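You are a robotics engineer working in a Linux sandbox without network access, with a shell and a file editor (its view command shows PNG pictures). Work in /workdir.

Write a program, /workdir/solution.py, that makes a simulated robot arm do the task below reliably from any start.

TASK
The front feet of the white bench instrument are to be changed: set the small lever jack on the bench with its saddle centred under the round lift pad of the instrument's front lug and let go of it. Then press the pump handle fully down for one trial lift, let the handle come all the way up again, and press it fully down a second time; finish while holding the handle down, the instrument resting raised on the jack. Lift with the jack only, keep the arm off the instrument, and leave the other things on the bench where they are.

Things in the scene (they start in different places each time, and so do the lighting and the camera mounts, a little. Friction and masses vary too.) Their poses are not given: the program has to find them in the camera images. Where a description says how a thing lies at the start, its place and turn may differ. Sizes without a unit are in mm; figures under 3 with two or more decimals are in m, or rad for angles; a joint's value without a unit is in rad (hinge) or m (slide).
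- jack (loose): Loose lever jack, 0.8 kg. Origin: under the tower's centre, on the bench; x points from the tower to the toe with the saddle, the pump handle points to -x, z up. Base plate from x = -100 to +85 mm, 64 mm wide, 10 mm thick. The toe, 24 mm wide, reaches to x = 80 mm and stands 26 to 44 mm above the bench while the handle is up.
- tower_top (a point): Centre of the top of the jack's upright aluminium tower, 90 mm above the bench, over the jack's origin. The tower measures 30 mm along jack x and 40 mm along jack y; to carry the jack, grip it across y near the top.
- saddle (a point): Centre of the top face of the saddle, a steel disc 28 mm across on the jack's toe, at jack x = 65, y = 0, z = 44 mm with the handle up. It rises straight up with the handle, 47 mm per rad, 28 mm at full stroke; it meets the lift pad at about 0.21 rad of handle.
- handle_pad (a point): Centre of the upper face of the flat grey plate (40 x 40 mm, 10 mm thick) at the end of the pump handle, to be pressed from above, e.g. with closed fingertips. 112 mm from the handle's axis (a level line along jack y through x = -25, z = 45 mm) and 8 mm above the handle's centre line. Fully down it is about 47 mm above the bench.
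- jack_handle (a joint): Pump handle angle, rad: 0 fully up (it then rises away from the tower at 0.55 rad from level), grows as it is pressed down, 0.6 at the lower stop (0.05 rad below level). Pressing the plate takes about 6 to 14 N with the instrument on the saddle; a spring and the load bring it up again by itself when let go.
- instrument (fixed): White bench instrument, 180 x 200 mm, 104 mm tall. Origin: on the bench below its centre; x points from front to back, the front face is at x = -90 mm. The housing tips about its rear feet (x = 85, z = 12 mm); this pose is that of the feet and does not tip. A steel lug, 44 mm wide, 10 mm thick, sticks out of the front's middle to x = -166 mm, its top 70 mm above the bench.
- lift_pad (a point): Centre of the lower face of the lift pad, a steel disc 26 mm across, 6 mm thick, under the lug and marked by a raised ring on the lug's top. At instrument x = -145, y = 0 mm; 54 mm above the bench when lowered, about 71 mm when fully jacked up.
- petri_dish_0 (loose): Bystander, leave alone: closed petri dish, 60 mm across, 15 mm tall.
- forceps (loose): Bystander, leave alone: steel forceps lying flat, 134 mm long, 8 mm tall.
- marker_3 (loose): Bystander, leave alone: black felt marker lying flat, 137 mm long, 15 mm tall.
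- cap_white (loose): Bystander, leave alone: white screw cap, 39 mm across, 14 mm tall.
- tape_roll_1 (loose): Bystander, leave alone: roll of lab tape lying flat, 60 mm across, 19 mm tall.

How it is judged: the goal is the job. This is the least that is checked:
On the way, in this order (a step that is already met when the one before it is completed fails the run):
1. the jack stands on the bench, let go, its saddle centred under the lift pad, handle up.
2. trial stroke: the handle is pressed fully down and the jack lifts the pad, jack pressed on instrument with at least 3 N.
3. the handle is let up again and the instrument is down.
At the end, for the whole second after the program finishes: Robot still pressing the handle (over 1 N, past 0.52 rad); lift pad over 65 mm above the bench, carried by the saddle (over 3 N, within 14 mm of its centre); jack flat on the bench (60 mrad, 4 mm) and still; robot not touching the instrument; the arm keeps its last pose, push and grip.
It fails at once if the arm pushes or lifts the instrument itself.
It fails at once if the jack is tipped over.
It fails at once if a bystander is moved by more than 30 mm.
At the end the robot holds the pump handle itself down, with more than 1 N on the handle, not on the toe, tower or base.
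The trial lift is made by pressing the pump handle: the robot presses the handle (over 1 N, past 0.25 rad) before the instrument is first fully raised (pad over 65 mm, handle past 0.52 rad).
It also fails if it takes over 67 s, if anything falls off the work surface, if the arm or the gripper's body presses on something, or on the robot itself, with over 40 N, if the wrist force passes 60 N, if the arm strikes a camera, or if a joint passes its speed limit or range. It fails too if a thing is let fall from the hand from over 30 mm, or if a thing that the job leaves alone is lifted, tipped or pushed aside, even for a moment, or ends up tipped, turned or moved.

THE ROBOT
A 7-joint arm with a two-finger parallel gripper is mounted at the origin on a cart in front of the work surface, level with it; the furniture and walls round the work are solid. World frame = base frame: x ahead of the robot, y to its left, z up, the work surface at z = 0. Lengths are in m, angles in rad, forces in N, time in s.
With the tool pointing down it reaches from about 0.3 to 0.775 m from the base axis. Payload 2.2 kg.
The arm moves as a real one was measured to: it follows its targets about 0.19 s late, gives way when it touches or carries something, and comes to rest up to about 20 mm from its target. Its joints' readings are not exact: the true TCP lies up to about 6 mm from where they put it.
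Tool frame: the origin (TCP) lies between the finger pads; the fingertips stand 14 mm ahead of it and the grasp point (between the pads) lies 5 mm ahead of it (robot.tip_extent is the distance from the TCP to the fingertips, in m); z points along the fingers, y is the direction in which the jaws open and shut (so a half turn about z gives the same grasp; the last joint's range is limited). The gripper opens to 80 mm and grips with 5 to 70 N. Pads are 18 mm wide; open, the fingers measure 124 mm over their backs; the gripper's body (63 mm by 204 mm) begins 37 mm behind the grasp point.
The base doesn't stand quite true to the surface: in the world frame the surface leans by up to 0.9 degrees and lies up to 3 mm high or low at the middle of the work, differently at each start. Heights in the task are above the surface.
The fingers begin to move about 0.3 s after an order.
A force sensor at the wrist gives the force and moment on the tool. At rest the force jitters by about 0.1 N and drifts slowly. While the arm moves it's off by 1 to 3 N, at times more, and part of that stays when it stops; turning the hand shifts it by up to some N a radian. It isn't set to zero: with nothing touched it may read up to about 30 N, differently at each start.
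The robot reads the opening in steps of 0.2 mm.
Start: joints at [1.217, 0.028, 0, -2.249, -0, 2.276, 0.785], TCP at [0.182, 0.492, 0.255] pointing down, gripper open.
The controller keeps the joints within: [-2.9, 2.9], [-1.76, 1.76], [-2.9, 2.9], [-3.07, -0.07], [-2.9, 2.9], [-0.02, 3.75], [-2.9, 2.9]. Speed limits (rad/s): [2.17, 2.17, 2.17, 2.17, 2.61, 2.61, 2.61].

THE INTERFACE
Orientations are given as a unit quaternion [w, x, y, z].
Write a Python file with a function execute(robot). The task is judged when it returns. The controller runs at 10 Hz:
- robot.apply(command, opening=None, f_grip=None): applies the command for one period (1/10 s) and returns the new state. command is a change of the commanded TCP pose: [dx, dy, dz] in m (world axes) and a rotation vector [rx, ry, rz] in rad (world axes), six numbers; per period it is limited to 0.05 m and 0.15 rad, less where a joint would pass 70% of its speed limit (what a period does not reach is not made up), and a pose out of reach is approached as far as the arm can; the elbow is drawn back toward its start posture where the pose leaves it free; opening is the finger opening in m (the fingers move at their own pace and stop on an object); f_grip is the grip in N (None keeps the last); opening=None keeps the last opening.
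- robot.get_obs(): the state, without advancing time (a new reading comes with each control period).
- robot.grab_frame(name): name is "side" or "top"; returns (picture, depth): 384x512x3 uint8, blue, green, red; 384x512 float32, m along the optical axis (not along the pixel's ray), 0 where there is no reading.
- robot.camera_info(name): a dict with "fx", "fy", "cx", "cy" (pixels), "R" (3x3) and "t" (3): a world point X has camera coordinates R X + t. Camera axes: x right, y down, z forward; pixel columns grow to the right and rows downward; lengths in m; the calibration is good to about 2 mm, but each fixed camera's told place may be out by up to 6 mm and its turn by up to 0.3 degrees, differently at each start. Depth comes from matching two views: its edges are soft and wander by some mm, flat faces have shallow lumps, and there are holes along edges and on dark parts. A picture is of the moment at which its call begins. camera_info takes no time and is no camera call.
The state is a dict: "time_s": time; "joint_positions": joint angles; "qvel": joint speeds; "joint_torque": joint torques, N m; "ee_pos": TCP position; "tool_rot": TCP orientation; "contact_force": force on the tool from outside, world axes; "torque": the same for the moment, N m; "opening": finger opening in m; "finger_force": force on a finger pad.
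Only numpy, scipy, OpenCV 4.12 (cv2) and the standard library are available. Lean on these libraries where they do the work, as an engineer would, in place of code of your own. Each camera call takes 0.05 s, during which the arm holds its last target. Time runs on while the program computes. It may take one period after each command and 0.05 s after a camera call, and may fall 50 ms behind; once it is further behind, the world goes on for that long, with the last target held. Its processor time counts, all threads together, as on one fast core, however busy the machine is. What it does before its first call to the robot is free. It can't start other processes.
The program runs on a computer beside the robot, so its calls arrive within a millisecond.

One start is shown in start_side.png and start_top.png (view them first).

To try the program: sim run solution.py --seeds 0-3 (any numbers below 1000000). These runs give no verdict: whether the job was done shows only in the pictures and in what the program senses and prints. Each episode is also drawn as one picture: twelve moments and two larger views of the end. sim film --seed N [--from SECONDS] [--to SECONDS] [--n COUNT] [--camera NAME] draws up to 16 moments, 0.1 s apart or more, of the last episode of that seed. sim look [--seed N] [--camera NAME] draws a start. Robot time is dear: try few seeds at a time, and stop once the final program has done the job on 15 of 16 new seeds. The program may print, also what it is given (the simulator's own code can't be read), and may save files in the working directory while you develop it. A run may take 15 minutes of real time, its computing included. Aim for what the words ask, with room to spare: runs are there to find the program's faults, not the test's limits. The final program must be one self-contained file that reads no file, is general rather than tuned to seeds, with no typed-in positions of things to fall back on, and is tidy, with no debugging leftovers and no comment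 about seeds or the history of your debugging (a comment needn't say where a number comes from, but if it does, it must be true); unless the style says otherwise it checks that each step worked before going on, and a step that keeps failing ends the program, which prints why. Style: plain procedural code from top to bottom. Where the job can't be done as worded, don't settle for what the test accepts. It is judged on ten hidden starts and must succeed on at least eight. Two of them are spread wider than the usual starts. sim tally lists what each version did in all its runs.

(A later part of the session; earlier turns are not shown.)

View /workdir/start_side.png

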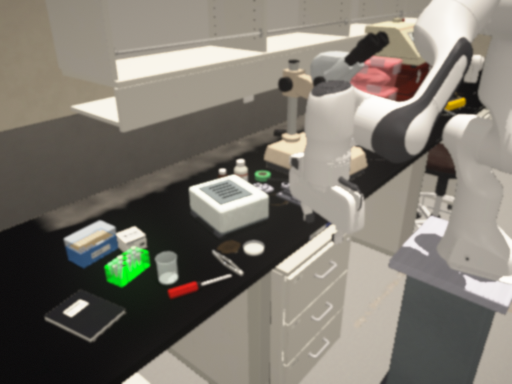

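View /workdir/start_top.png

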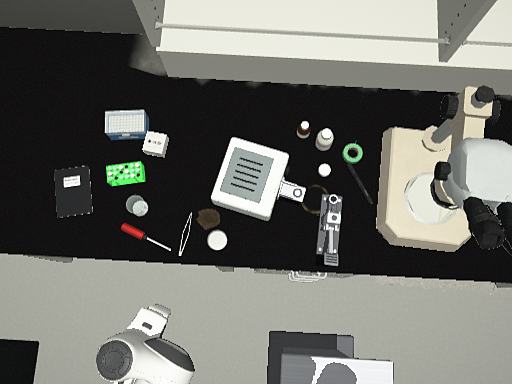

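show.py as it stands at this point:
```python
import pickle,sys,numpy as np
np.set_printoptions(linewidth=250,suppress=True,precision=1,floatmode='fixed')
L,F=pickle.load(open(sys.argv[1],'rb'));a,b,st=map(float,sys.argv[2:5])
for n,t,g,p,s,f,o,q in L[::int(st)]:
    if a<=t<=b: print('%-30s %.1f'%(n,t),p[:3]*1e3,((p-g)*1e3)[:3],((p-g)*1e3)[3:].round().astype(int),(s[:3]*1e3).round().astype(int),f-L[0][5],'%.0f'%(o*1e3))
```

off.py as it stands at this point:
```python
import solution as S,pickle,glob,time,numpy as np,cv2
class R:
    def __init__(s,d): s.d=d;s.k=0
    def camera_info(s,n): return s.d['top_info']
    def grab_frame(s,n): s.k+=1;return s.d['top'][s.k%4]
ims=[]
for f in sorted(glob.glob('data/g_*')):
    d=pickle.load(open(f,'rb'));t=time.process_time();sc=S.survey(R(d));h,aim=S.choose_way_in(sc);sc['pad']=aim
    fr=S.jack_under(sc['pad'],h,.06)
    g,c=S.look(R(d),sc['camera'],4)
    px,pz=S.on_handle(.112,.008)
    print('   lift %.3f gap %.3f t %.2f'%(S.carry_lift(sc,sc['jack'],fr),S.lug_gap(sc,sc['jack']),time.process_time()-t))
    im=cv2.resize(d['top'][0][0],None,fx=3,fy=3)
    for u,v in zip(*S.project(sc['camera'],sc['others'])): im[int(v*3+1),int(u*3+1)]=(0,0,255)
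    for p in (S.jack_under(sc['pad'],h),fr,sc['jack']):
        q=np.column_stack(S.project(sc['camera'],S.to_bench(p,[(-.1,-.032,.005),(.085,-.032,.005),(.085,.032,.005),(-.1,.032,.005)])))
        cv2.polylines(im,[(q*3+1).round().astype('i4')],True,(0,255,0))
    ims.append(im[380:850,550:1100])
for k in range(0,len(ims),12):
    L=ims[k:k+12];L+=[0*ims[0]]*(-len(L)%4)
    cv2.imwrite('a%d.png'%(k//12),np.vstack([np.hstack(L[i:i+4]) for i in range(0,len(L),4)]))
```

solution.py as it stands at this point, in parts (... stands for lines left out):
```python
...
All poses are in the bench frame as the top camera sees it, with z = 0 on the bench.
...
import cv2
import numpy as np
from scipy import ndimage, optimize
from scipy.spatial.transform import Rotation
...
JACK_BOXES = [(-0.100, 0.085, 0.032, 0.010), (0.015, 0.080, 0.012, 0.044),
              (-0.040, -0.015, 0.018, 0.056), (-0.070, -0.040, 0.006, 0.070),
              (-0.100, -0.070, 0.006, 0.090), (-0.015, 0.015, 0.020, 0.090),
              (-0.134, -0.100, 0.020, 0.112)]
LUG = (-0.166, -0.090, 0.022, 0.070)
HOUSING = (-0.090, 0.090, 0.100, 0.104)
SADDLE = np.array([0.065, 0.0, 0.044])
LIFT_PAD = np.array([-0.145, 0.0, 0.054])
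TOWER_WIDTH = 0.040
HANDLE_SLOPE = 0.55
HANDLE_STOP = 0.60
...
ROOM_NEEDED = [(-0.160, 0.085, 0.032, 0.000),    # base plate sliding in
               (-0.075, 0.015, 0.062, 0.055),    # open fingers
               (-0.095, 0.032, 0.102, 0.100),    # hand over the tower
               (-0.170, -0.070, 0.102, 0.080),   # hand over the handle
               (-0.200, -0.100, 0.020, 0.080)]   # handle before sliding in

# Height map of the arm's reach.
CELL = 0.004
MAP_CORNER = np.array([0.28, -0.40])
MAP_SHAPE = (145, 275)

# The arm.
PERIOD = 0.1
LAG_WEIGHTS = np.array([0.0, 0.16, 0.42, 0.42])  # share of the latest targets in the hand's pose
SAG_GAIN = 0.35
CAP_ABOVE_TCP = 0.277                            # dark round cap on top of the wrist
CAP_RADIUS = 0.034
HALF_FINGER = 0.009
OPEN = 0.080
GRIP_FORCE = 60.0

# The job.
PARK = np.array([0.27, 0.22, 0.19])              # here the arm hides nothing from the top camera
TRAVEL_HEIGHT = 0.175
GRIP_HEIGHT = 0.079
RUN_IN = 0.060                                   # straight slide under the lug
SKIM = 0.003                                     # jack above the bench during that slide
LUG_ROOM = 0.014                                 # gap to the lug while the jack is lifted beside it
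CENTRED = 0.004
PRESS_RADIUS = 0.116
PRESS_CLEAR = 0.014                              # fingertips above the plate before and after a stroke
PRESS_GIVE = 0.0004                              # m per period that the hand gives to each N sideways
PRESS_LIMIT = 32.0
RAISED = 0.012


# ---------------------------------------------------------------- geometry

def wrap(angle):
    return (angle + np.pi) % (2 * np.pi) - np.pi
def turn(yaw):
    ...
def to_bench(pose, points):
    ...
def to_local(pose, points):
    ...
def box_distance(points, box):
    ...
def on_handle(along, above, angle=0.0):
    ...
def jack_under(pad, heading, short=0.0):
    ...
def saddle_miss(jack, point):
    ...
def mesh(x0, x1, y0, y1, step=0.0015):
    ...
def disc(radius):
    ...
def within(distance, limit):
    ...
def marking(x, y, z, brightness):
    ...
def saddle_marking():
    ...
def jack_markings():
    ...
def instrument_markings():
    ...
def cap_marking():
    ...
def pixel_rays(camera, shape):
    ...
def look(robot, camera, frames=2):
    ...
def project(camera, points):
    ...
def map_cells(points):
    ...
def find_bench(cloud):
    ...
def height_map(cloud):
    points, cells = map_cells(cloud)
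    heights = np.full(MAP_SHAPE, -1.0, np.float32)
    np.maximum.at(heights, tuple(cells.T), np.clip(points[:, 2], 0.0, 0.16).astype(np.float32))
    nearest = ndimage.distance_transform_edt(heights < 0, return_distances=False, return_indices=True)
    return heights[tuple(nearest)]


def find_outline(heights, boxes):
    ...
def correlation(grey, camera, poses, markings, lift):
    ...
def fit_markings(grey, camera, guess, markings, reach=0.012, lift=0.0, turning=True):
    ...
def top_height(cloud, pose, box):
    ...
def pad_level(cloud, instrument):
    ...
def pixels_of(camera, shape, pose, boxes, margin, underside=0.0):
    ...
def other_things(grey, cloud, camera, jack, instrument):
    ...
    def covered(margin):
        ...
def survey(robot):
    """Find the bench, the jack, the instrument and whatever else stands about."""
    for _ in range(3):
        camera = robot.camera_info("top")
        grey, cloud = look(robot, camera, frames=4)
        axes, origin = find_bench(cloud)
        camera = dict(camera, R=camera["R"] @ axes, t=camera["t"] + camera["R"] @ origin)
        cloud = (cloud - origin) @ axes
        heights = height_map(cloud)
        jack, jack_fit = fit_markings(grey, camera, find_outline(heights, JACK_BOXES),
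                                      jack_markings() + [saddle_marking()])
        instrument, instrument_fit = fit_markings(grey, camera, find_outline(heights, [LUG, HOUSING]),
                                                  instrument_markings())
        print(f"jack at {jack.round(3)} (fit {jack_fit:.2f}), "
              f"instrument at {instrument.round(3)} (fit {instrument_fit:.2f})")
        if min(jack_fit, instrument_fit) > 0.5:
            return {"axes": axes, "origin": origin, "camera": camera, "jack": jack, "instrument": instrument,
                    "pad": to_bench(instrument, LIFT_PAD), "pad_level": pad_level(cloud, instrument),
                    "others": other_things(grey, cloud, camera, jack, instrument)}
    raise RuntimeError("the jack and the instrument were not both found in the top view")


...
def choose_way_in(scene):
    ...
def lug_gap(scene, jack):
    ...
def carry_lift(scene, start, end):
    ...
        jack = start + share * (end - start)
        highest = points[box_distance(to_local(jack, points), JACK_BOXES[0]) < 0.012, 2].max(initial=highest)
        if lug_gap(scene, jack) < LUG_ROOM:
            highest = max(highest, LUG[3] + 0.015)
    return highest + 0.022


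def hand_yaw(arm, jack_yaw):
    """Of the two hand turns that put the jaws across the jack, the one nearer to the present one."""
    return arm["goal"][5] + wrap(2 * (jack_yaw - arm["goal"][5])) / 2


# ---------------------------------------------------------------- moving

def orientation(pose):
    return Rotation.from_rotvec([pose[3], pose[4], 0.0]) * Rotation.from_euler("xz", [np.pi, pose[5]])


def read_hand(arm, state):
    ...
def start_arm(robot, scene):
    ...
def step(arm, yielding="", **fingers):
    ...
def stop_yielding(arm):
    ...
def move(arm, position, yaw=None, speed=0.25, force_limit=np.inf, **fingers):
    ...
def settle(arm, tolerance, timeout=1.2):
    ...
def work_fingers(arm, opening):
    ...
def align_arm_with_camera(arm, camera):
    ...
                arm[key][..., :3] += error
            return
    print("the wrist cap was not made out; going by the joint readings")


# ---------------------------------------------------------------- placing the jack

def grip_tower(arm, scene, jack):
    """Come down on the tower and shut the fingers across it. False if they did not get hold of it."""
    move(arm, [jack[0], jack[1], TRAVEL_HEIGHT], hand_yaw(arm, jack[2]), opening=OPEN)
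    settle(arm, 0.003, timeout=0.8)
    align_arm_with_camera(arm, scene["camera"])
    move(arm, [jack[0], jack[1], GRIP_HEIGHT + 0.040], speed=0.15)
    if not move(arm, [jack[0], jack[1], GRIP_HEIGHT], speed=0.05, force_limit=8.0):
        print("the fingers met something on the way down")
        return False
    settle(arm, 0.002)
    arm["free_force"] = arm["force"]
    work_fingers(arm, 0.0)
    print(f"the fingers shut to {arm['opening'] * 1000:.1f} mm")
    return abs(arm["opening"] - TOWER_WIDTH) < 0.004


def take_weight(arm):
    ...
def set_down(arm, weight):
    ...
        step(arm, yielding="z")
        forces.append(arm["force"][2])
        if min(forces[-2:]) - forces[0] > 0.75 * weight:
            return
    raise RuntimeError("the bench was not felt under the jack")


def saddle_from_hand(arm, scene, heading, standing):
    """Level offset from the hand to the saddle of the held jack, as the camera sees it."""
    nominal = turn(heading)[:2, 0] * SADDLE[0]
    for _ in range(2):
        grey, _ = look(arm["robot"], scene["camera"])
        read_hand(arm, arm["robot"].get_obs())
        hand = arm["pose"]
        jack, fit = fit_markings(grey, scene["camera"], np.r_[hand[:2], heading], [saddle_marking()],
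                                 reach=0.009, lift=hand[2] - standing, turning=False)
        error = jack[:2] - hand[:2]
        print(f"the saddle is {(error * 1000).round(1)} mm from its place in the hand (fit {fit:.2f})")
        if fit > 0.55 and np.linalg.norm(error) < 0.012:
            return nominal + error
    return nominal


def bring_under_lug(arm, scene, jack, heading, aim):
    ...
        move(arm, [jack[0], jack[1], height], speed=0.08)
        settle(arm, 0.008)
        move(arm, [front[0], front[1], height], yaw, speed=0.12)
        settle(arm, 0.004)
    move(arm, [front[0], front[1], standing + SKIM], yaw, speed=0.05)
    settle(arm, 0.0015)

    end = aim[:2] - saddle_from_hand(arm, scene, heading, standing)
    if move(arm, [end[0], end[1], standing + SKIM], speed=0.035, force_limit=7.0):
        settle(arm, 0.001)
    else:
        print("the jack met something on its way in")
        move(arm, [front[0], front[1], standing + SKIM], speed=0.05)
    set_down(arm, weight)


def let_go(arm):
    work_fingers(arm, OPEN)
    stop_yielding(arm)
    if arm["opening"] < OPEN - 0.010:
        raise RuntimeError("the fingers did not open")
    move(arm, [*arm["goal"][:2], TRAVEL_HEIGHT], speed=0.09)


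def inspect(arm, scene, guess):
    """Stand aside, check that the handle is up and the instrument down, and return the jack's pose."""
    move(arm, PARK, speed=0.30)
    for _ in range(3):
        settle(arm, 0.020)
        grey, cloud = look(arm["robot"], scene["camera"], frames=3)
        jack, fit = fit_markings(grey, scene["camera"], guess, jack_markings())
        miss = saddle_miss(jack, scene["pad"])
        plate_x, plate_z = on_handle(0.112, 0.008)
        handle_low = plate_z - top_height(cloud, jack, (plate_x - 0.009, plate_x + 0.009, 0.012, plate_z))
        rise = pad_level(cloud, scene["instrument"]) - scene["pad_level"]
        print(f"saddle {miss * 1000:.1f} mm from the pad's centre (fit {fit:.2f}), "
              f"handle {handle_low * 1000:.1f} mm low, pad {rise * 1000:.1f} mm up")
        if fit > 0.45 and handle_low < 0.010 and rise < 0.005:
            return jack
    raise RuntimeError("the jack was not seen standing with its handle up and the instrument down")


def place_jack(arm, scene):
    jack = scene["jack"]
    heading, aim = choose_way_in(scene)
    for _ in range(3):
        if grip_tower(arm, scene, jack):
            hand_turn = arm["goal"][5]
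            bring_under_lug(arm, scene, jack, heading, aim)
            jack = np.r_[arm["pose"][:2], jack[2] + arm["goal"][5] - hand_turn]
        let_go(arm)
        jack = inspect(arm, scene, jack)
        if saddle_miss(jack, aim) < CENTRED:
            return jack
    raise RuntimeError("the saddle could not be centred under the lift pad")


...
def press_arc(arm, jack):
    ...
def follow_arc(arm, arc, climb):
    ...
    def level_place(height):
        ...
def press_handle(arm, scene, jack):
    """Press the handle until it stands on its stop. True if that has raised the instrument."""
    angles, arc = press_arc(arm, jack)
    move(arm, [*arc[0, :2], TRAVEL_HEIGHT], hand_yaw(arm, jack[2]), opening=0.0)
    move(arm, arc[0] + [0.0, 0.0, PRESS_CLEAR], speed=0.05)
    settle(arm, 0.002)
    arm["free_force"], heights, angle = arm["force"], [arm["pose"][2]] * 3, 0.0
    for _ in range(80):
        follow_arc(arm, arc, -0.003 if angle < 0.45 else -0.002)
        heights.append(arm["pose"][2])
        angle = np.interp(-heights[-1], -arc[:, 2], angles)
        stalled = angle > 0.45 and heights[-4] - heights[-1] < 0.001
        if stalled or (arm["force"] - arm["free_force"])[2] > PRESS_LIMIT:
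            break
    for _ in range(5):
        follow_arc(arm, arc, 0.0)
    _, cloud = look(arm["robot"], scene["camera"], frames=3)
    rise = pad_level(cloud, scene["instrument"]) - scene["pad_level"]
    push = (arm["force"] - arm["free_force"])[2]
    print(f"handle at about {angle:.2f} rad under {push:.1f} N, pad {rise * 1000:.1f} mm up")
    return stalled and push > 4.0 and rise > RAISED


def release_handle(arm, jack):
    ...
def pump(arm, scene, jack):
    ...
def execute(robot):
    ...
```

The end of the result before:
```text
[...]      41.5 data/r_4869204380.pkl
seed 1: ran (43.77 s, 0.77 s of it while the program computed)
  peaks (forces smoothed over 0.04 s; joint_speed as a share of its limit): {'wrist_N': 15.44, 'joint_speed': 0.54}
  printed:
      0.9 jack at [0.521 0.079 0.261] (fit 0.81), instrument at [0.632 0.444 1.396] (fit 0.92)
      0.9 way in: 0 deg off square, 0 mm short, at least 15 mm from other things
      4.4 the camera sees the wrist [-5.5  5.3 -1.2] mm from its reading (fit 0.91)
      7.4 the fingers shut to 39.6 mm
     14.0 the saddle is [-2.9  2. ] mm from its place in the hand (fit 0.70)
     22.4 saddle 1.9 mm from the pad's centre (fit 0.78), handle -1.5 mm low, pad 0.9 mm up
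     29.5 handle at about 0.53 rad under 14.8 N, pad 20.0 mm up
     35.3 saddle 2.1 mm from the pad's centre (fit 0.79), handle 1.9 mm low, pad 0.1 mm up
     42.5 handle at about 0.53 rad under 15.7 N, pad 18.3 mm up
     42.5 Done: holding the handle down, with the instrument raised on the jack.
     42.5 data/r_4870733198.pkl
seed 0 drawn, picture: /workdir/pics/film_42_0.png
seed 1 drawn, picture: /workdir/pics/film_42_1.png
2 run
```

```bash
cd /workdir; python3 show.py data/r_4870733198.pkl 23.5 33 1
```

View /workdir/pics/film_42_1.png

```text
move<press_handle              23.5 [448.2 167.4 181.7] [-57.6  17.3   3.3] [ 15 -20 -13] [-3 -3  9] [ 0.7 -0.3 -0.5] 4
move<press_handle              23.6 [475.5 159.6 177.2] [-53.6  16.5  -0.2] [  8 -16  -9] [-2 -3  8] [ 0.3 -0.5  0.2] 1
move<press_handle              23.7 [500.6 152.3 173.8] [-48.1  15.0  -2.5] [  2 -10  -6] [-2 -3  6] [-0.4 -0.7 -0.5] 1
move<press_handle              23.8 [523.4 145.7 171.8] [-40.5  12.9  -3.8] [-4 -5 -3] [-2 -3  5] [ 0.6 -1.1 -0.0] 1
move<press_handle              23.9 [542.9 140.0 170.7] [-30.6  10.0  -4.5] [-8 -2 -2] [-2 -3  4] [ 0.3 -0.7  0.1] 1
move<press_handle              24.0 [558.4 135.4 169.9] [-18.6   6.5  -5.1] [-10  -1   0] [-2 -2  3] [ 0.9  0.6 -0.3] 1
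move<press_handle              24.1 [569.0 132.2 169.3] [-8.1  3.3 -4.8] [-12   0   0] [-3 -2  2] [ 0.8 -0.2 -0.0] 1
move<press_handle              24.2 [574.6 130.8 168.7] [-2.5  1.9 -2.7] [-13   1   0] [-3 -2  0] [0.3 0.3 0.3] 1
move<press_handle              24.3 [576.6 130.5 168.1] [-0.4  1.6  0.6] [-13   0   1] [-3 -1 -1] [ 0.3 -0.4  0.1] 1
move<press_handle              24.4 [576.8 130.5 167.1] [-0.3  1.6  4.4] [-14   2   2] [-3 -1 -2] [-0.0  0.2  0.2] 1
move<press_handle              24.5 [576.3 130.3 165.4] [-0.7  1.4  7.8] [-14   5   2] [-3 -1 -2] [ 0.3  0.4 -0.0] 1
move<press_handle              24.6 [575.6 129.9 162.6] [-1.4  1.0 10.2] [-14   9   3] [-3 -1 -2] [ 0.0  0.2 -0.1] 1
move<press_handle              24.7 [574.7 129.2 158.8] [-2.4  0.3 11.2] [-13  16   3] [-4 -1 -2] [0.1 0.5 0.1] 1
move<press_handle              24.8 [573.6 128.6 154.3] [-3.4 -0.3 10.7] [-12  23   3] [-5 -1 -2] [-0.1  0.2 -0.1] 1
move<press_handle              24.9 [573.9 128.3 150.0] [-3.2 -0.6  9.0] [-10  24   2] [-5 -1 -1] [-0.1  0.2 -0.0] 1
move<press_handle              25.0 [574.8 128.4 146.0] [-2.2 -0.5  5.9] [-8 21  2] [-6 -1 -1] [ 0.2 -0.3  0.0] 1
settle<press_handle            25.1 [575.8 128.6 142.8] [-1.2 -0.3  2.7] [-6 17  1] [-6 -1 -1] [ 0.3 -0.1  0.2] 1
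settle<press_handle            25.2 [576.6 128.9 141.0] [-0.4 -0.0  0.9] [-5 13  1] [-6 -1 -1] [ 0.2  0.3 -0.1] 1
settle<press_handle            25.3 [577.2 129.1 140.5] [0.2 0.2 0.5] [-4 10  1] [-5 -1 -1] [0.3 0.1 0.2] 1
follow_arc<press_handle        25.4 [577.8 129.3 140.7] [0.8 0.4 3.7] [-2  8  1] [-5 -1 -1] [-0.4  0.2  0.1] 1
follow_arc<press_handle        25.5 [578.3 129.4 140.6] [1.3 0.5 6.6] [-1  5  1] [-5 -1 -1] [-0.1  0.1  0.1] 1
follow_arc<press_handle        25.6 [578.9 129.5 139.3] [1.8 0.6 8.2] [0 3 1] [-5 -1 -1] [0.1 0.3 0.2] 1
follow_arc<press_handle        25.7 [579.2 129.6 136.6] [2.1 0.7 8.6] [1 2 1] [-5 -1 -1] [ 0.1 -0.0 -0.0] 1
follow_arc<press_handle        25.8 [579.3 129.6 133.2] [2.3 0.7 8.2] [1 2 0] [-5 -1 -1] [-0.2  0.2  0.1] 1
follow_arc<press_handle        25.9 [579.5 129.6 130.0] [2.5 0.7 8.0] [1 1 0] [-5 -1 -1] [-0.3 -0.3  2.0] 1
follow_arc<press_handle        26.0 [579.7 129.3 128.2] [2.7 0.4 9.2] [2 1 0] [-5 -1 -1] [-0.6 -0.4  2.2] 1
follow_arc<press_handle        26.1 [579.9 129.2 126.7] [ 2.9  0.3 10.6] [ 2  0 -1] [-5 -1 -1] [-0.4 -0.7  2.4] 1
follow_arc<press_handle        26.2 [580.1 129.1 124.7] [ 3.1  0.2 11.6] [ 3 -1 -1] [-5 -1 -1] [-0.2 -0.6  2.6] 1
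follow_arc<press_handle        26.3 [580.2 128.9 122.1] [ 3.5  1.0 12.1] [ 3 -1 -1] [-5 -1 -1] [ 0.0 -0.6  2.7] 1
follow_arc<press_handle        26.4 [580.3 128.5 119.2] [ 3.9  2.3 12.2] [ 3 -1 -2] [-5 -1 -1] [-0.7 -0.9  2.7] 1
follow_arc<press_handle        26.5 [580.3 127.5 116.3] [ 4.3  3.2 12.2] [ 3 -1 -3] [-5 -1 -1] [-0.5 -0.7  3.0] 1
follow_arc<press_handle        26.6 [580.2 125.9 113.3] [ 4.5  3.4 12.2] [ 2  1 -4] [-5 -1 -1] [-1.1 -0.6  2.6] 1
follow_arc<press_handle        26.7 [580.0 124.4 110.1] [ 4.9  3.6 12.1] [ 2  3 -3] [-5 -1 -1] [-1.6 -0.5  2.9] 1
follow_arc<press_handle        26.8 [579.9 123.1 107.2] [ 5.5  3.9 12.1] [ 3  3 -3] [-5 -1 -1] [-2.7 -0.4  6.9] 1
follow_arc<press_handle        26.9 [579.9 122.8 106.6] [ 6.6  5.0 14.6] [ 4  1 -2] [-5 -1 -1] [-2.8  0.3  7.7] 1
follow_arc<press_handle        27.0 [579.7 122.6 106.0] [ 7.5  4.9 17.0] [ 5 -1 -2] [-5 -1 -1] [-2.0  0.7  7.7] 1
follow_arc<press_handle        27.1 [579.5 122.2 105.0] [ 7.9  4.8 19.0] [ 5 -5 -1] [-5 -1 -1] [-1.3  0.5  7.9] 1
follow_arc<press_handle        27.2 [579.3 121.7 103.6] [ 8.1  4.7 20.5] [ 6 -8 -1] [-5 -1 -1] [-0.8  0.0  8.0] 1
follow_arc<press_handle        27.3 [579.1 120.9 101.5] [ 8.2  4.6 21.4] [ 6 -9 -2] [-5 -1 -1] [-0.7 -0.1  8.3] 1
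follow_arc<press_handle        27.4 [579.0 120.1  98.9] [ 8.3  4.6 21.8] [ 5 -8 -2] [-5 -1 -1] [-0.6 -0.1  8.2] 1
follow_arc<press_handle        27.5 [578.8 119.1  96.0] [ 8.4  4.7 21.9] [ 5 -7 -2] [-5 -1 -1] [-0.4 -0.3  8.3] 1
follow_arc<press_handle        27.6 [578.6 118.3  93.0] [ 8.4  4.8 21.9] [ 5 -7 -2] [-5 -1 -1] [0.1 0.3 8.3] 1
follow_arc<press_handle        27.7 [578.5 117.5  89.9] [ 8.5  5.0 21.9] [ 4 -6 -2] [-5 -1 -1] [0.1 0.5 7.9] 1
follow_arc<press_handle        27.8 [578.4 116.9  86.9] [ 8.5  5.2 21.9] [ 4 -6 -2] [-5 -1 -1] [0.2 0.5 8.3] 1
follow_arc<press_handle        27.9 [578.3 116.3  84.0] [ 8.5  5.5 21.9] [ 4 -6 -1] [-5 -1 -1] [0.5 0.7 7.8] 1
follow_arc<press_handle        28.0 [578.2 115.8  81.1] [ 8.6  5.7 22.0] [ 4 -7 -1] [-5 -1 -1] [1.1 1.0 8.1] 1
follow_arc<press_handle        28.1 [578.1 115.5  78.3] [ 8.5  5.8 22.3] [ 4 -7 -1] [-5 -1 -1] [1.8 1.2 8.2] 1
follow_arc<press_handle        28.2 [578.0 115.2  75.6] [ 8.2  5.9 22.6] [ 4 -8 -1] [-5 -1 -1] [2.0 1.8 8.0] 1
follow_arc<press_handle        28.3 [577.9 115.0  73.1] [ 7.8  5.8 22.1] [ 4 -8 -1] [-5 -1 -1] [2.6 1.1 8.3] 1
follow_arc<press_handle        28.4 [577.9 114.9  71.0] [ 7.2  5.9 21.9] [ 4 -8 -1] [-5 -1 -1] [2.0 1.2 8.6] 1
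follow_arc<press_handle        28.5 [578.0 114.8  69.3] [ 6.9  5.9 22.2] [ 4 -7 -1] [-5 -1 -1] [1.7 1.0 9.1] 1
follow_arc<press_handle        28.6 [578.1 114.8  68.7] [ 6.7  6.0 23.6] [ 3 -6  0] [-5 -1 -1] [-2.6  0.8 14.0] 1
follow_arc<press_handle        28.7 [578.1 114.8  68.7] [ 7.6  6.0 25.6] [ 3 -6  0] [-5 -1 -1] [-2.4  0.6 14.0] 1
follow_arc<press_handle        28.8 [578.1 114.8  68.7] [ 8.3  6.0 27.6] [ 3 -6  1] [-5 -1 -1] [-2.3  0.7 14.2] 1
follow_arc<press_handle        28.9 [578.0 114.8  68.6] [ 9.0  6.0 27.5] [ 3 -6  1] [-5 -1 -1] [-1.8  0.7 15.0] 1
follow_arc<press_handle        29.0 [578.0 114.8  68.6] [ 9.6  6.0 27.5] [ 2 -6  2] [-5 -1 -1] [-1.7  0.7 15.0] 1
follow_arc<press_handle        29.1 [578.0 114.8  68.6] [10.1  6.0 27.5] [ 2 -6  2] [-5 -1 -1] [-1.7  0.8 15.0] 1
follow_arc<press_handle        29.2 [578.0 114.8  68.6] [10.6  6.0 27.5] [ 2 -6  3] [-5 -1 -1] [-1.8  0.7 15.1] 1
follow_arc<press_handle        29.3 [578.0 114.8  68.6] [11.1  6.0 27.5] [ 2 -6  3] [-5 -1 -1] [-1.5  0.7 15.0] 1
follow_arc<release_handle      29.6 [578.0 114.8  68.6] [11.6  6.0 24.5] [ 2 -6  3] [-5 -1 -1] [-1.6  0.6 15.1] 1
follow_arc<release_handle      29.7 [578.0 114.8  68.6] [12.0  6.0 21.5] [ 2 -6  3] [-5 -1 -1] [-1.6  0.9 15.1] 1
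follow_arc<release_handle      29.8 [578.0 114.8  68.6] [12.5  6.0 18.5] [ 2 -6  3] [-5 -1 -1] [-1.7  0.8 15.0] 1
follow_arc<release_handle      29.9 [578.0 114.8  68.6] [13.0  6.0 15.6] [ 2 -6  4] [-5 -1 -1] [-1.9  0.7 14.5] 1
follow_arc<release_handle      30.0 [578.1 114.8  68.8] [13.6  6.0 12.7] [ 2 -7  4] [-5 -1 -1] [-2.2  0.6 13.3] 1
follow_arc<release_handle      30.1 [578.2 114.8  68.9] [14.4  6.0  9.8] [ 1 -7  4] [-5 -1 -1] [-2.6  0.3 12.0] 1
follow_arc<release_handle      30.2 [578.1 114.8  69.1] [15.2  6.0  7.0] [ 1 -7  4] [-5 -1 -1] [-1.2  0.5  9.8] 1
follow_arc<release_handle      30.3 [578.1 114.8  69.2] [15.5  6.0  4.2] [ 1 -7  4] [-5 -1 -1] [-0.1  0.8  8.1] 1
follow_arc<release_handle      30.4 [578.1 114.8  69.7] [15.5  6.0  1.6] [ 1 -6  5] [-5 -1 -1] [0.4 0.8 7.6] 1
follow_arc<release_handle      30.5 [578.1 114.9  71.1] [15.5  6.0  0.1] [ 1 -6  5] [-5 -1 -1] [0.7 0.9 7.2] 1
follow_arc<release_handle      30.6 [578.1 115.0  73.5] [15.5  6.0 -0.6] [ 1 -5  5] [-5 -1 -1] [0.7 0.8 7.0] 1
follow_arc<release_handle      30.7 [578.2 115.2  76.3] [15.5  5.9 -0.7] [ 1 -3  5] [-5 -1 -1] [0.8 1.3 6.7] 1
follow_arc<release_handle      30.8 [578.2 115.5  79.3] [15.5  5.6 -0.8] [ 1 -3  5] [-5 -1 -1] [0.3 1.3 6.2] 1
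follow_arc<release_handle      30.9 [578.3 115.9  82.2] [15.4  5.3 -0.9] [ 2 -2  6] [-5 -1 -1] [0.8 0.8 6.5] 1
follow_arc<release_handle      31.0 [578.4 116.4  85.1] [15.4  5.3 -1.0] [ 2 -1  6] [-5 -1 -1] [1.4 1.1 6.1] 1
follow_arc<release_handle      31.1 [578.4 116.9  88.0] [15.2  5.1 -1.1] [ 3 -1  7] [-5 -1 -1] [1.3 1.5 6.4] 1
follow_arc<release_handle      31.2 [578.5 117.6  90.9] [15.0  4.7 -1.1] [ 3 -1  8] [-5 -1 -1] [1.4 1.5 6.2] 1
follow_arc<release_handle      31.3 [578.6 118.3  93.9] [14.8  4.4 -1.2] [ 4 -1  9] [-5 -1 -1] [1.9 1.7 6.2] 1
follow_arc<release_handle      31.4 [578.7 119.1  96.8] [14.4  4.0 -1.2] [ 5 -1 10] [-5 -1 -1] [1.9 2.0 6.4] 1
follow_arc<release_handle      31.5 [578.8 120.0  99.8] [13.9  3.5 -1.3] [ 6 -2 10] [-5 -1 -1] [2.0 1.9 5.9] 1
follow_arc<release_handle      31.6 [579.0 121.1 102.7] [13.5  3.1 -1.3] [ 6 -2  9] [-5 -1 -1] [2.0 1.7 5.8] 1
follow_arc<release_handle      31.7 [579.2 122.2 105.6] [13.1  2.7 -1.4] [ 6 -1  7] [-5 -1 -1] [1.9 1.6 5.3] 1
follow_arc<release_handle      31.8 [579.3 123.2 108.3] [12.6  2.1 -1.8] [5 1 5] [-5 -1 -1] [1.7 0.8 2.4] 1
follow_arc<release_handle      31.9 [577.9 123.2 108.1] [10.7  0.9 -5.0] [3 8 3] [-5 -1 -1] [1.3 1.0 2.9] 1
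follow_arc<release_handle      32.0 [577.7 123.4 108.4] [10.4  1.2 -7.6] [ 1 10  2] [-5 -1 -1] [1.0 0.6 1.7] 1
follow_arc<release_handle      32.1 [577.7 123.7 109.2] [10.3  1.3 -9.8] [ 0 11  1] [-5 -1 -1] [1.2 0.7 1.3] 1
follow_arc<release_handle      32.2 [577.9 124.3 111.0] [ 10.3   1.5 -11.1] [ 0 11  1] [-5 -1 -1] [1.1 1.2 1.2] 1
follow_arc<release_handle      32.3 [578.0 125.3 113.4] [ 10.3   1.5 -11.7] [0 9 1] [-5 -1 -1] [0.7 1.4 1.0] 1
follow_arc<release_handle      32.4 [578.2 126.5 116.2] [ 10.2   1.3 -11.9] [1 8 1] [-5 -1 -1] [1.0 1.6 0.4] 1
follow_arc<release_handle      32.5 [578.2 127.7 119.1] [  9.9   0.7 -12.0] [1 7 1] [-5 -1 -1] [0.8 1.4 0.8] 1
follow_arc<release_handle      32.6 [578.1 129.1 122.0] [  9.6   0.1 -12.0] [1 5 1] [-5 -1 -1] [1.0 1.1 0.6] 1
follow_arc<release_handle      32.7 [578.2 130.6 125.0] [  9.2  -0.3 -12.1] [0 4 0] [-5 -1 -1] [0.9 1.0 0.5] 1
follow_arc<release_handle      32.8 [578.2 132.3 127.9] [  9.0  -0.6 -12.1] [0 4 0] [-5 -1 -1] [0.3 1.2 0.8] 1
follow_arc<release_handle      32.9 [578.0 133.7 130.6] [  8.6  -0.1 -12.4] [-1  5  0] [-5 -1 -1] [0.3 0.4 0.3] 1
follow_arc<release_handle      33.0 [577.4 134.3 132.8] [  8.0   0.5 -13.3] [-2  7  0] [-5 -1 -1] [-0.3 -0.0  0.5] 1
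```

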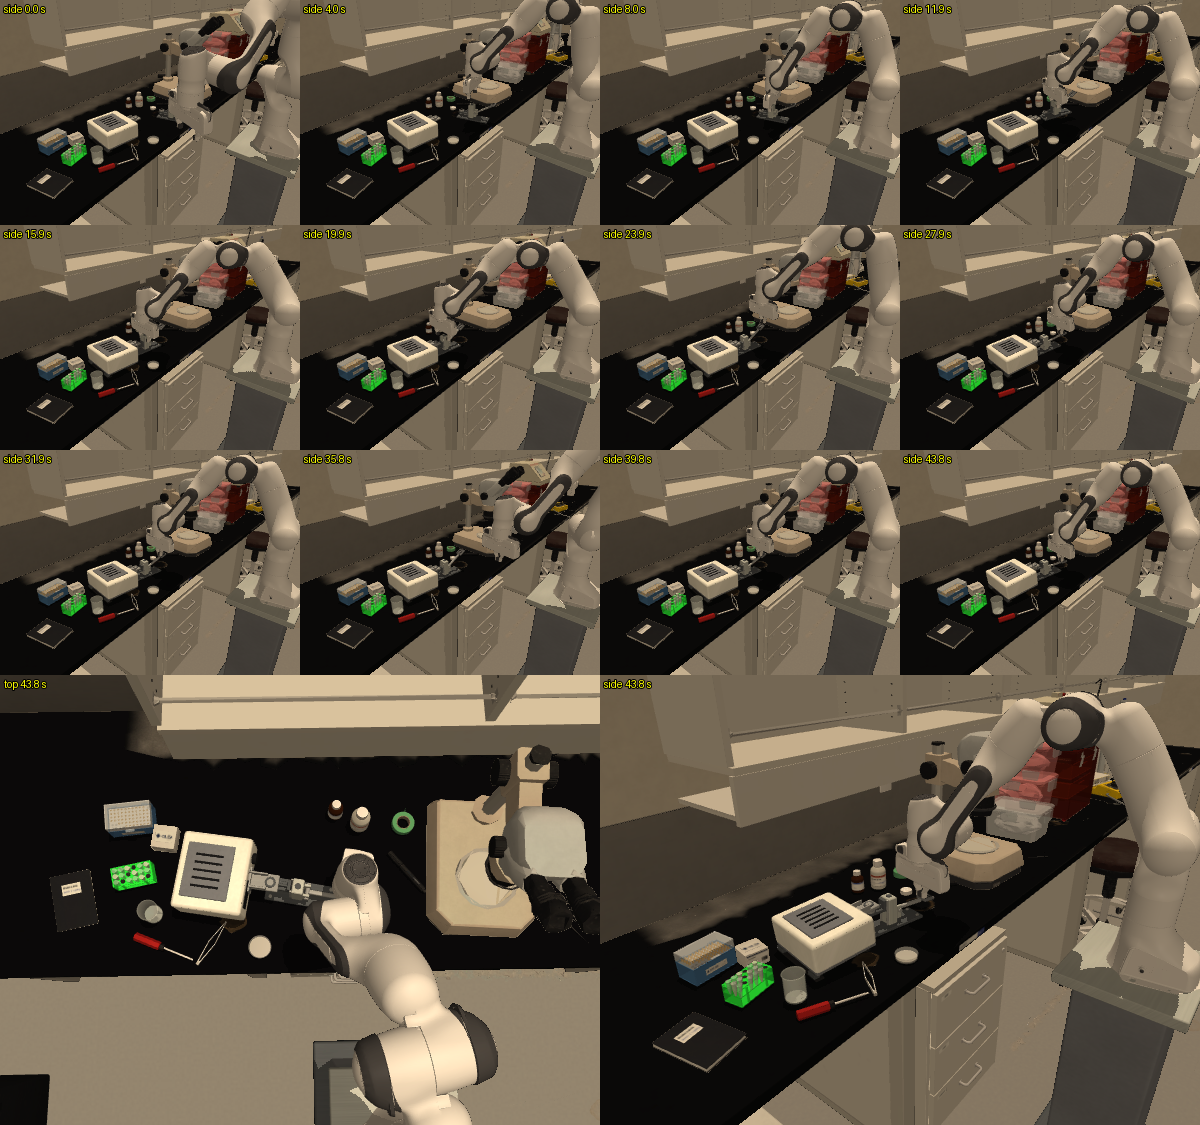

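```bash
cd /workdir; cat > chk.py <<'E'
import pickle,sys,re,numpy as np,cv2
fs=re.findall(r'data/r_\d+.pkl',open(sys.argv[1]).read());ims=[]
for f in fs:
    L,F=pickle.load(open(f,'rb'));a=F[0][1];b=[x for x in F if x[0]=='inspect'];b=b[-1][1] if b else F[-1][1]
    ims.append(cv2.resize(np.dstack([b,b,a])[100:290,140:420].clip(0,255).astype('u1'),None,fx=1.8,fy=1.8,interpolation=cv2.INTER_CUBIC))
    N=np.array([l[0] for l in L]);P=np.array([l[3] for l in L]);Fo=np.array([l[5] for l in L]);G=np.array([l[2] for l in L]);Q=np.array([l[7] for l in L])
    k=np.flatnonzero(N=='take_weight<bring_under_lug');sd=np.flatnonzero(N=='set_down<bring_under_lug');pr=np.flatnonzero(np.char.startswith(N,'follow_arc'))
    if not len(sd) or not len(pr): continue
    st=P[k[0],2];sl=slice(sd[0]-24,sd[0]);car=slice(k[-1]+1,sd[0])
    print(f,'slide z %.1f..%.1f'%((P[sl,2].min()-st)*1e3,(P[sl,2].max()-st)*1e3),'touchdown %.1f'%((P[sd[-1],2]-st)*1e3),'carry F range',np.ptp(Fo[car],axis=0).round(1),'stop z %.1f'%(P[-1,2]*1e3),'drag %.1f'%np.linalg.norm((Fo[pr]-Fo[pr[0]])[:,:2],axis=1).max(),'qmax',np.abs(Q).max(0)[[3,6]].round(2))
ims+=[0*ims[0]]*(-len(ims)%4)
cv2.imwrite('a.png',np.vstack([np.hstack(ims[i:i+4]) for i in range(0,len(ims),4)]))
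E
sim run dev.py --seeds 2-7 > o1.txt; cat o1.txt; python3 chk.py o1.txt
```

View /workdir/a.png

```text
seed 2: ran (43.48 s, 0.88 s of it while the program computed)
  peaks (forces smoothed over 0.04 s; joint_speed as a share of its limit): {'wrist_N': 16.47, 'joint_speed': 0.44}
  printed:
      1.0 jack at [ 0.556  0.022 -0.008] (fit 0.86), instrument at [0.626 0.355 1.174] (fit 0.91)
      1.0 way in: 0 deg off square, 0 mm short, at least 15 mm from other things
      4.6 the camera sees the wrist [ 2.1 -0.3  3.1] mm from its reading (fit 0.75)
      8.0 the fingers shut to 39.8 mm
     15.0 the saddle is [0.4 3. ] mm from its place in the hand (fit 0.90)
     23.0 saddle 0.9 mm from the pad's centre (fit 0.82), handle -3.4 mm low, pad -0.2 mm up
     29.8 handle at about 0.52 rad under 16.5 N, pad 18.5 mm up
     35.4 saddle 1.0 mm from the pad's centre (fit 0.82), handle -3.1 mm low, pad 0.4 mm up
     42.2 handle at about 0.52 rad under 16.5 N, pad 19.0 mm up
     42.2 Done: holding the handle down, with the instrument raised on the jack.
     42.2 data/r_4964109218.pkl
seed 3: ran (44.12 s, 0.92 s of it while the program computed)
  peaks (forces smoothed over 0.04 s; joint_speed as a share of its limit): {'wrist_N': 18.54, 'joint_speed': 0.34}
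  printed:
      1.1 jack at [ 0.523 -0.042 -0.167] (fit 0.83), instrument at [0.579 0.307 1.228] (fit 0.93)
      1.1 way in: 0 deg off square, 0 mm short, at least 15 mm from other things
      4.8 the camera sees the wrist [-1.7 -2.6  8.4] mm from its reading (fit 0.88)
      7.8 the fingers shut to 39.6 mm
     14.8 the saddle is [-2.2 -0.6] mm from its place in the hand (fit 0.88)
     23.0 saddle 1.0 mm from the pad's centre (fit 0.83), handle -3.1 mm low, pad -0.8 mm up
     30.0 handle at about 0.56 rad under 16.7 N, pad 17.0 mm up
     35.8 saddle 1.7 mm from the pad's centre (fit 0.84), handle -1.6 mm low, pad 0.3 mm up
     42.8 handle at about 0.56 rad under 17.9 N, pad 16.8 mm up
     42.8 Done: holding the handle down, with the instrument raised on the jack.
     42.8 data/r_4960041332.pkl
seed 4: ran (43.17 s, 0.87 s of it while the program computed)
  peaks (forces smoothed over 0.04 s; joint_speed as a share of its limit): {'wrist_N': 15.65, 'joint_speed': 0.47}
  printed:
      1.0 jack at [0.586 0.022 0.151] (fit 0.80), instrument at [0.688 0.327 0.977] (fit 0.94)
      1.0 way in: 0 deg off square, 0 mm short, at least 15 mm from other things
      4.7 the camera sees the wrist [-8.1  0.8 -2.7] mm from its reading (fit 0.76)
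      7.7 the fingers shut to 39.8 mm
     14.1 the saddle is [-1.   1.5] mm from its place in the hand (fit 0.89)
     22.2 saddle 0.3 mm from the pad's centre (fit 0.83), handle 2.1 mm low, pad 0.5 mm up
     29.1 handle at about 0.55 rad under 15.8 N, pad 17.7 mm up
     34.9 saddle 1.2 mm from the pad's centre (fit 0.82), handle 4.8 mm low, pad 0.1 mm up
     41.9 handle at about 0.55 rad under 15.3 N, pad 18.1 mm up
     41.9 Done: holding the handle down, with the instrument raised on the jack.
     41.9 data/r_4963404341.pkl
seed 5: ran (43.22 s, 0.82 s of it while the program computed)
  peaks (forces smoothed over 0.04 s; joint_speed as a share of its limit): {'wrist_N': 17.23, 'joint_speed': 0.46}
  printed:
      1.0 jack at [ 0.484  0.02  -0.055] (fit 0.81), instrument at [0.68  0.348 0.99 ] (fit 0.93)
      1.0 way in: 0 deg off square, 0 mm short, at least 15 mm from other things
      4.5 the camera sees the wrist [-2.7 -0.7 -2.7] mm from its reading (fit 0.83)
      7.5 the fingers shut to 39.8 mm
     13.5 the saddle is [-2.1  1.1] mm from its place in the hand (fit 0.89)
     22.0 saddle 0.7 mm from the pad's centre (fit 0.81), handle -4.8 mm low, pad -0.4 mm up
     29.0 handle at about 0.55 rad under 17.7 N, pad 19.0 mm up
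     34.9 saddle 0.9 mm from the pad's centre (fit 0.81), handle -4.5 mm low, pad 0.7 mm up
     41.9 handle at about 0.55 rad under 17.4 N, pad 19.1 mm up
     41.9 Done: holding the handle down, with the instrument raised on the jack.
     41.9 data/r_4962589162.pkl
seed 6: ran (42.19 s, 0.69 s of it while the program computed)
  peaks (forces smoothed over 0.04 s; joint_speed as a share of its limit): {'wrist_N': 14.86, 'joint_speed': 0.44}
  printed:
      0.9 jack at [0.548 0.03  0.8  ] (fit 0.83), instrument at [0.641 0.355 1.087] (fit 0.92)
      0.9 way in: 0 deg off square, 0 mm short, at least 15 mm from other things
      4.5 the camera sees the wrist [-2.5 -0.7  8.4] mm from its reading (fit 0.86)
      7.5 the fingers shut to 39.6 mm
     13.6 the saddle is [ 0.9 -0.4] mm from its place in the hand (fit 0.91)
     21.5 saddle 0.5 mm from the pad's centre (fit 0.82), handle -0.3 mm low, pad -1.3 mm up
     28.4 handle at about 0.54 rad under 15.1 N, pad 17.0 mm up
     34.0 saddle 0.8 mm from the pad's centre (fit 0.83), handle -0.4 mm low, pad -1.0 mm up
     40.9 handle at about 0.54 rad under 15.0 N, pad 16.8 mm up
     40.9 Done: holding the handle down, with the instrument raised on the jack.
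     40.9 data/r_5017065492.pkl
seed 7: ran (43.81 s, 0.91 s of it while the program computed)
  peaks (forces smoothed over 0.04 s; joint_speed as a share of its limit): {'wrist_N': 17.33, 'joint_speed': 0.44}
  printed:
      1.1 jack at [0.538 0.023 0.68 ] (fit 0.82), instrument at [0.616 0.432 1.059] (fit 0.92)
      1.1 way in: -21 deg off square, 0 mm short, at least 5 mm from other things
      4.7 the camera sees the wrist [-1.9  0.4  5.2] mm from its reading (fit 0.87)
      7.7 the fingers shut to 39.6 mm
     14.6 the saddle is [-0.4 -2.5] mm from its place in the hand (fit 0.45)
     14.7 the saddle is [-0.1 -2.6] mm from its place in the hand (fit 0.44)
     22.7 saddle 2.6 mm from the pad's centre (fit 0.88), handle 0.6 mm low, pad 1.0 mm up
     29.9 handle at about 0.54 rad under 15.5 N, pad 18.2 mm up
     35.2 saddle 3.8 mm from the pad's centre (fit 0.89), handle 1.6 mm low, pad 0.9 mm up
     42.5 handle at about 0.54 rad under 17.4 N, pad 18.2 mm up
     42.5 Done: holding the handle down, with the instrument raised on the jack.
     42.5 data/r_5021981522.pkl
seed 2 drawn, picture: /workdir/pics/film_48_2.png
seed 3 drawn, picture: /workdir/pics/film_48_3.png
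seed 4 drawn, picture: /workdir/pics/film_48_4.png
seed 5 drawn, picture: /workdir/pics/film_48_5.png
seed 6 drawn, picture: /workdir/pics/film_48_6.png
seed 7 drawn, picture: /workdir/pics/film_48_7.png
6 run
data/r_4964109218.pkl slide z 2.1..3.2 touchdown -0.1 carry F range [1.3 1.4 1.6] stop z 70.2 drag 3.2 qmax [2.92 0.81]
data/r_4960041332.pkl slide z 2.0..3.3 touchdown 0.6 carry F range [1.5 1.5 1.6] stop z 65.5 drag 3.7 qmax [2.9  0.88]
data/r_4963404341.pkl slide z 2.1..3.2 touchdown 0.2 carry F range [1.  1.6 1.6] stop z 66.3 drag 3.1 qmax [2.86 0.79]
data/r_4962589162.pkl slide z 1.9..3.7 touchdown 1.0 carry F range [1.7 1.3 2.3] stop z 66.1 drag 3.2 qmax [2.89 0.88]
data/r_5017065492.pkl slide z 1.9..3.2 touchdown 0.8 carry F range [1.2 2.  1.6] stop z 67.4 drag 3.4 qmax [2.87 0.79]
data/r_5021981522.pkl slide z 1.8..3.7 touchdown 0.3 carry F range [1.4 1.5 1.7] stop z 68.1 drag 2.7 qmax [2.91 0.79]
```

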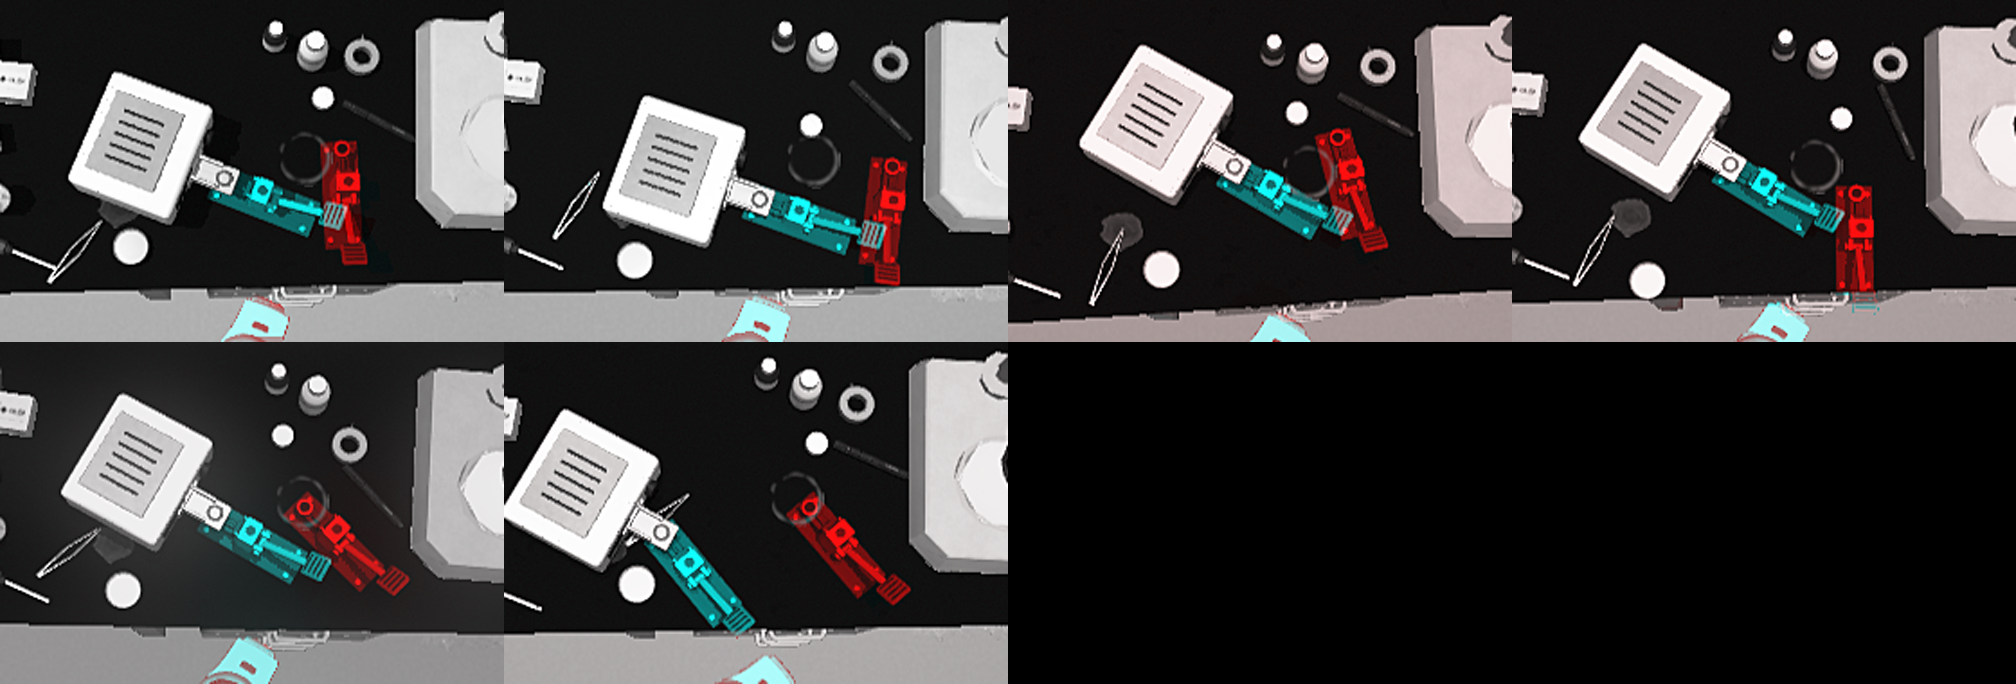

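```bash
cd /workdir; python3 - <<'E'
s=open('solution.py').read()
def rep(a,b,n=1):
    global s
    assert s.count(a)>=1,a
    s=s.replace(a,b)
rep("CAP_ABOVE_TCP = 0.277","CAP_ABOVE_TCP = 0.281")
rep("PARK = np.array([0.27, 0.22, 0.19])","PARK = np.array([0.28, 0.28, 0.21])")
rep("MAP_SHAPE = (145, 275)","MAP_SHAPE = (155, 275)")
rep('''    points, cells = map_cells(cloud)
    heights''','''    """Heights of what stands on the bench, leaving out what hangs over it."""
    points, cells = map_cells(cloud[cloud[..., 2] < 0.20])
    heights''')
rep("np.clip(points[:, 2], 0.0, 0.16)","np.maximum(points[:, 2], 0.0)")
a=s.index("def hand_yaw");b=s.index("# ---------------------------------------------------------------- moving")
s=s[:a]+'''def across_jack(jack_yaw, preferred):
    """Of the hand turns that put the jaws across the jack, the one nearest to the preferred one."""
    return preferred + wrap(2 * (jack_yaw - preferred)) / 2


def grip_yaw(jack, heading):
    """The hand's turn for gripping that keeps the last joint nearest mid-range while the jack is swung round."""
    mid_range = np.arctan2(jack[1], jack[0]) + np.pi / 4
    return across_jack(jack[2], mid_range - wrap(heading - jack[2]) / 2)


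def grip_opening(scene, jack):
    """Full opening, or less if something tall stands beside the tower."""
    tall = scene["others"][np.abs(scene["others"][:, 2] - 0.09) < 0.04]
    gap = box_distance(to_local(jack, tall), (-0.015, 0.015, 0.062, 0.0)).min(initial=0.010)
    return max(OPEN - 2 * (0.010 - gap), TOWER_WIDTH + 0.016)


'''+s[b:]
rep("def grip_tower(arm, scene, jack):","def grip_tower(arm, scene, jack, heading):")
rep("hand_yaw(arm, jack[2]), opening=OPEN)","grip_yaw(jack, heading), opening=grip_opening(scene, jack))")
rep("hand_yaw(arm, jack[2]), opening=0.0)",'across_jack(jack[2], arm["goal"][5]), opening=0.0)')
rep('''    for _ in range(3):
        if grip_tower(arm, scene, jack):''','''    for tolerance in CENTRED:
        if grip_tower(arm, scene, jack, heading):''')
rep("saddle_miss(jack, aim) < CENTRED","saddle_miss(jack, aim) < tolerance")
rep("CENTRED = 0.004\n","CENTRED = (0.004, 0.006, 0.006)                  # saddle from its aim, for each try\n")
rep("        let_go(arm)\n","        let_go(arm, grip_opening(scene, jack))\n")
rep('''def let_go(arm):
    work_fingers(arm, OPEN)
    stop_yielding(arm)
    if arm["opening"] < OPEN - 0.010:''','''def let_go(arm, opening):
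    work_fingers(arm, opening)
    stop_yielding(arm)
    if arm["opening"] < opening - 0.006:''')
rep("handle_low < 0.010","handle_low < 0.014")
rep("RAISED = 0.012","RAISED = 0.013")
open('solution.py','w').write(s)
E
python3 off.py > off.txt; grep '^jack' off.txt | awk -F'fit ' '{print substr($2,1,4), substr($3,1,4)}' | sort | sed -n '1,3p;$p'; grep -v '^jack' off.txt| paste - - | grep -v "0 deg off square, 0 mm short, at least 15"
python3 - <<'E'
import pickle,cv2,numpy as np
ims=[]
for f in ('5021981522','4870733198','4962589162','5017065492'):
    L,F=pickle.load(open('data/r_%s.pkl'%f,'rb'));g=[x for x in F if x[0]=='saddle_from_hand'][0][1]
    ims.append(cv2.resize(g[150:270,230:350].astype('u1'),None,fx=4,fy=4,interpolation=cv2.INTER_CUBIC))
cv2.imwrite('a.png',np.hstack(ims))
ims=[]
E
for s in 16 17 18 19; do sim look --seed $s --camera top; done
```

View /workdir/a.png

```text
0.73 0.92
0.73 0.93
0.74 0.92
0.86 0.91
way in: -21 deg off square, 0 mm short, at least 5 mm from other things	   lift 0.042 gap 0.156 t 1.07
picture: /workdir/pics/look_4.png
picture: /workdir/pics/look_5.png
picture: /workdir/pics/look_6.png
picture: /workdir/pics/look_7.png
```

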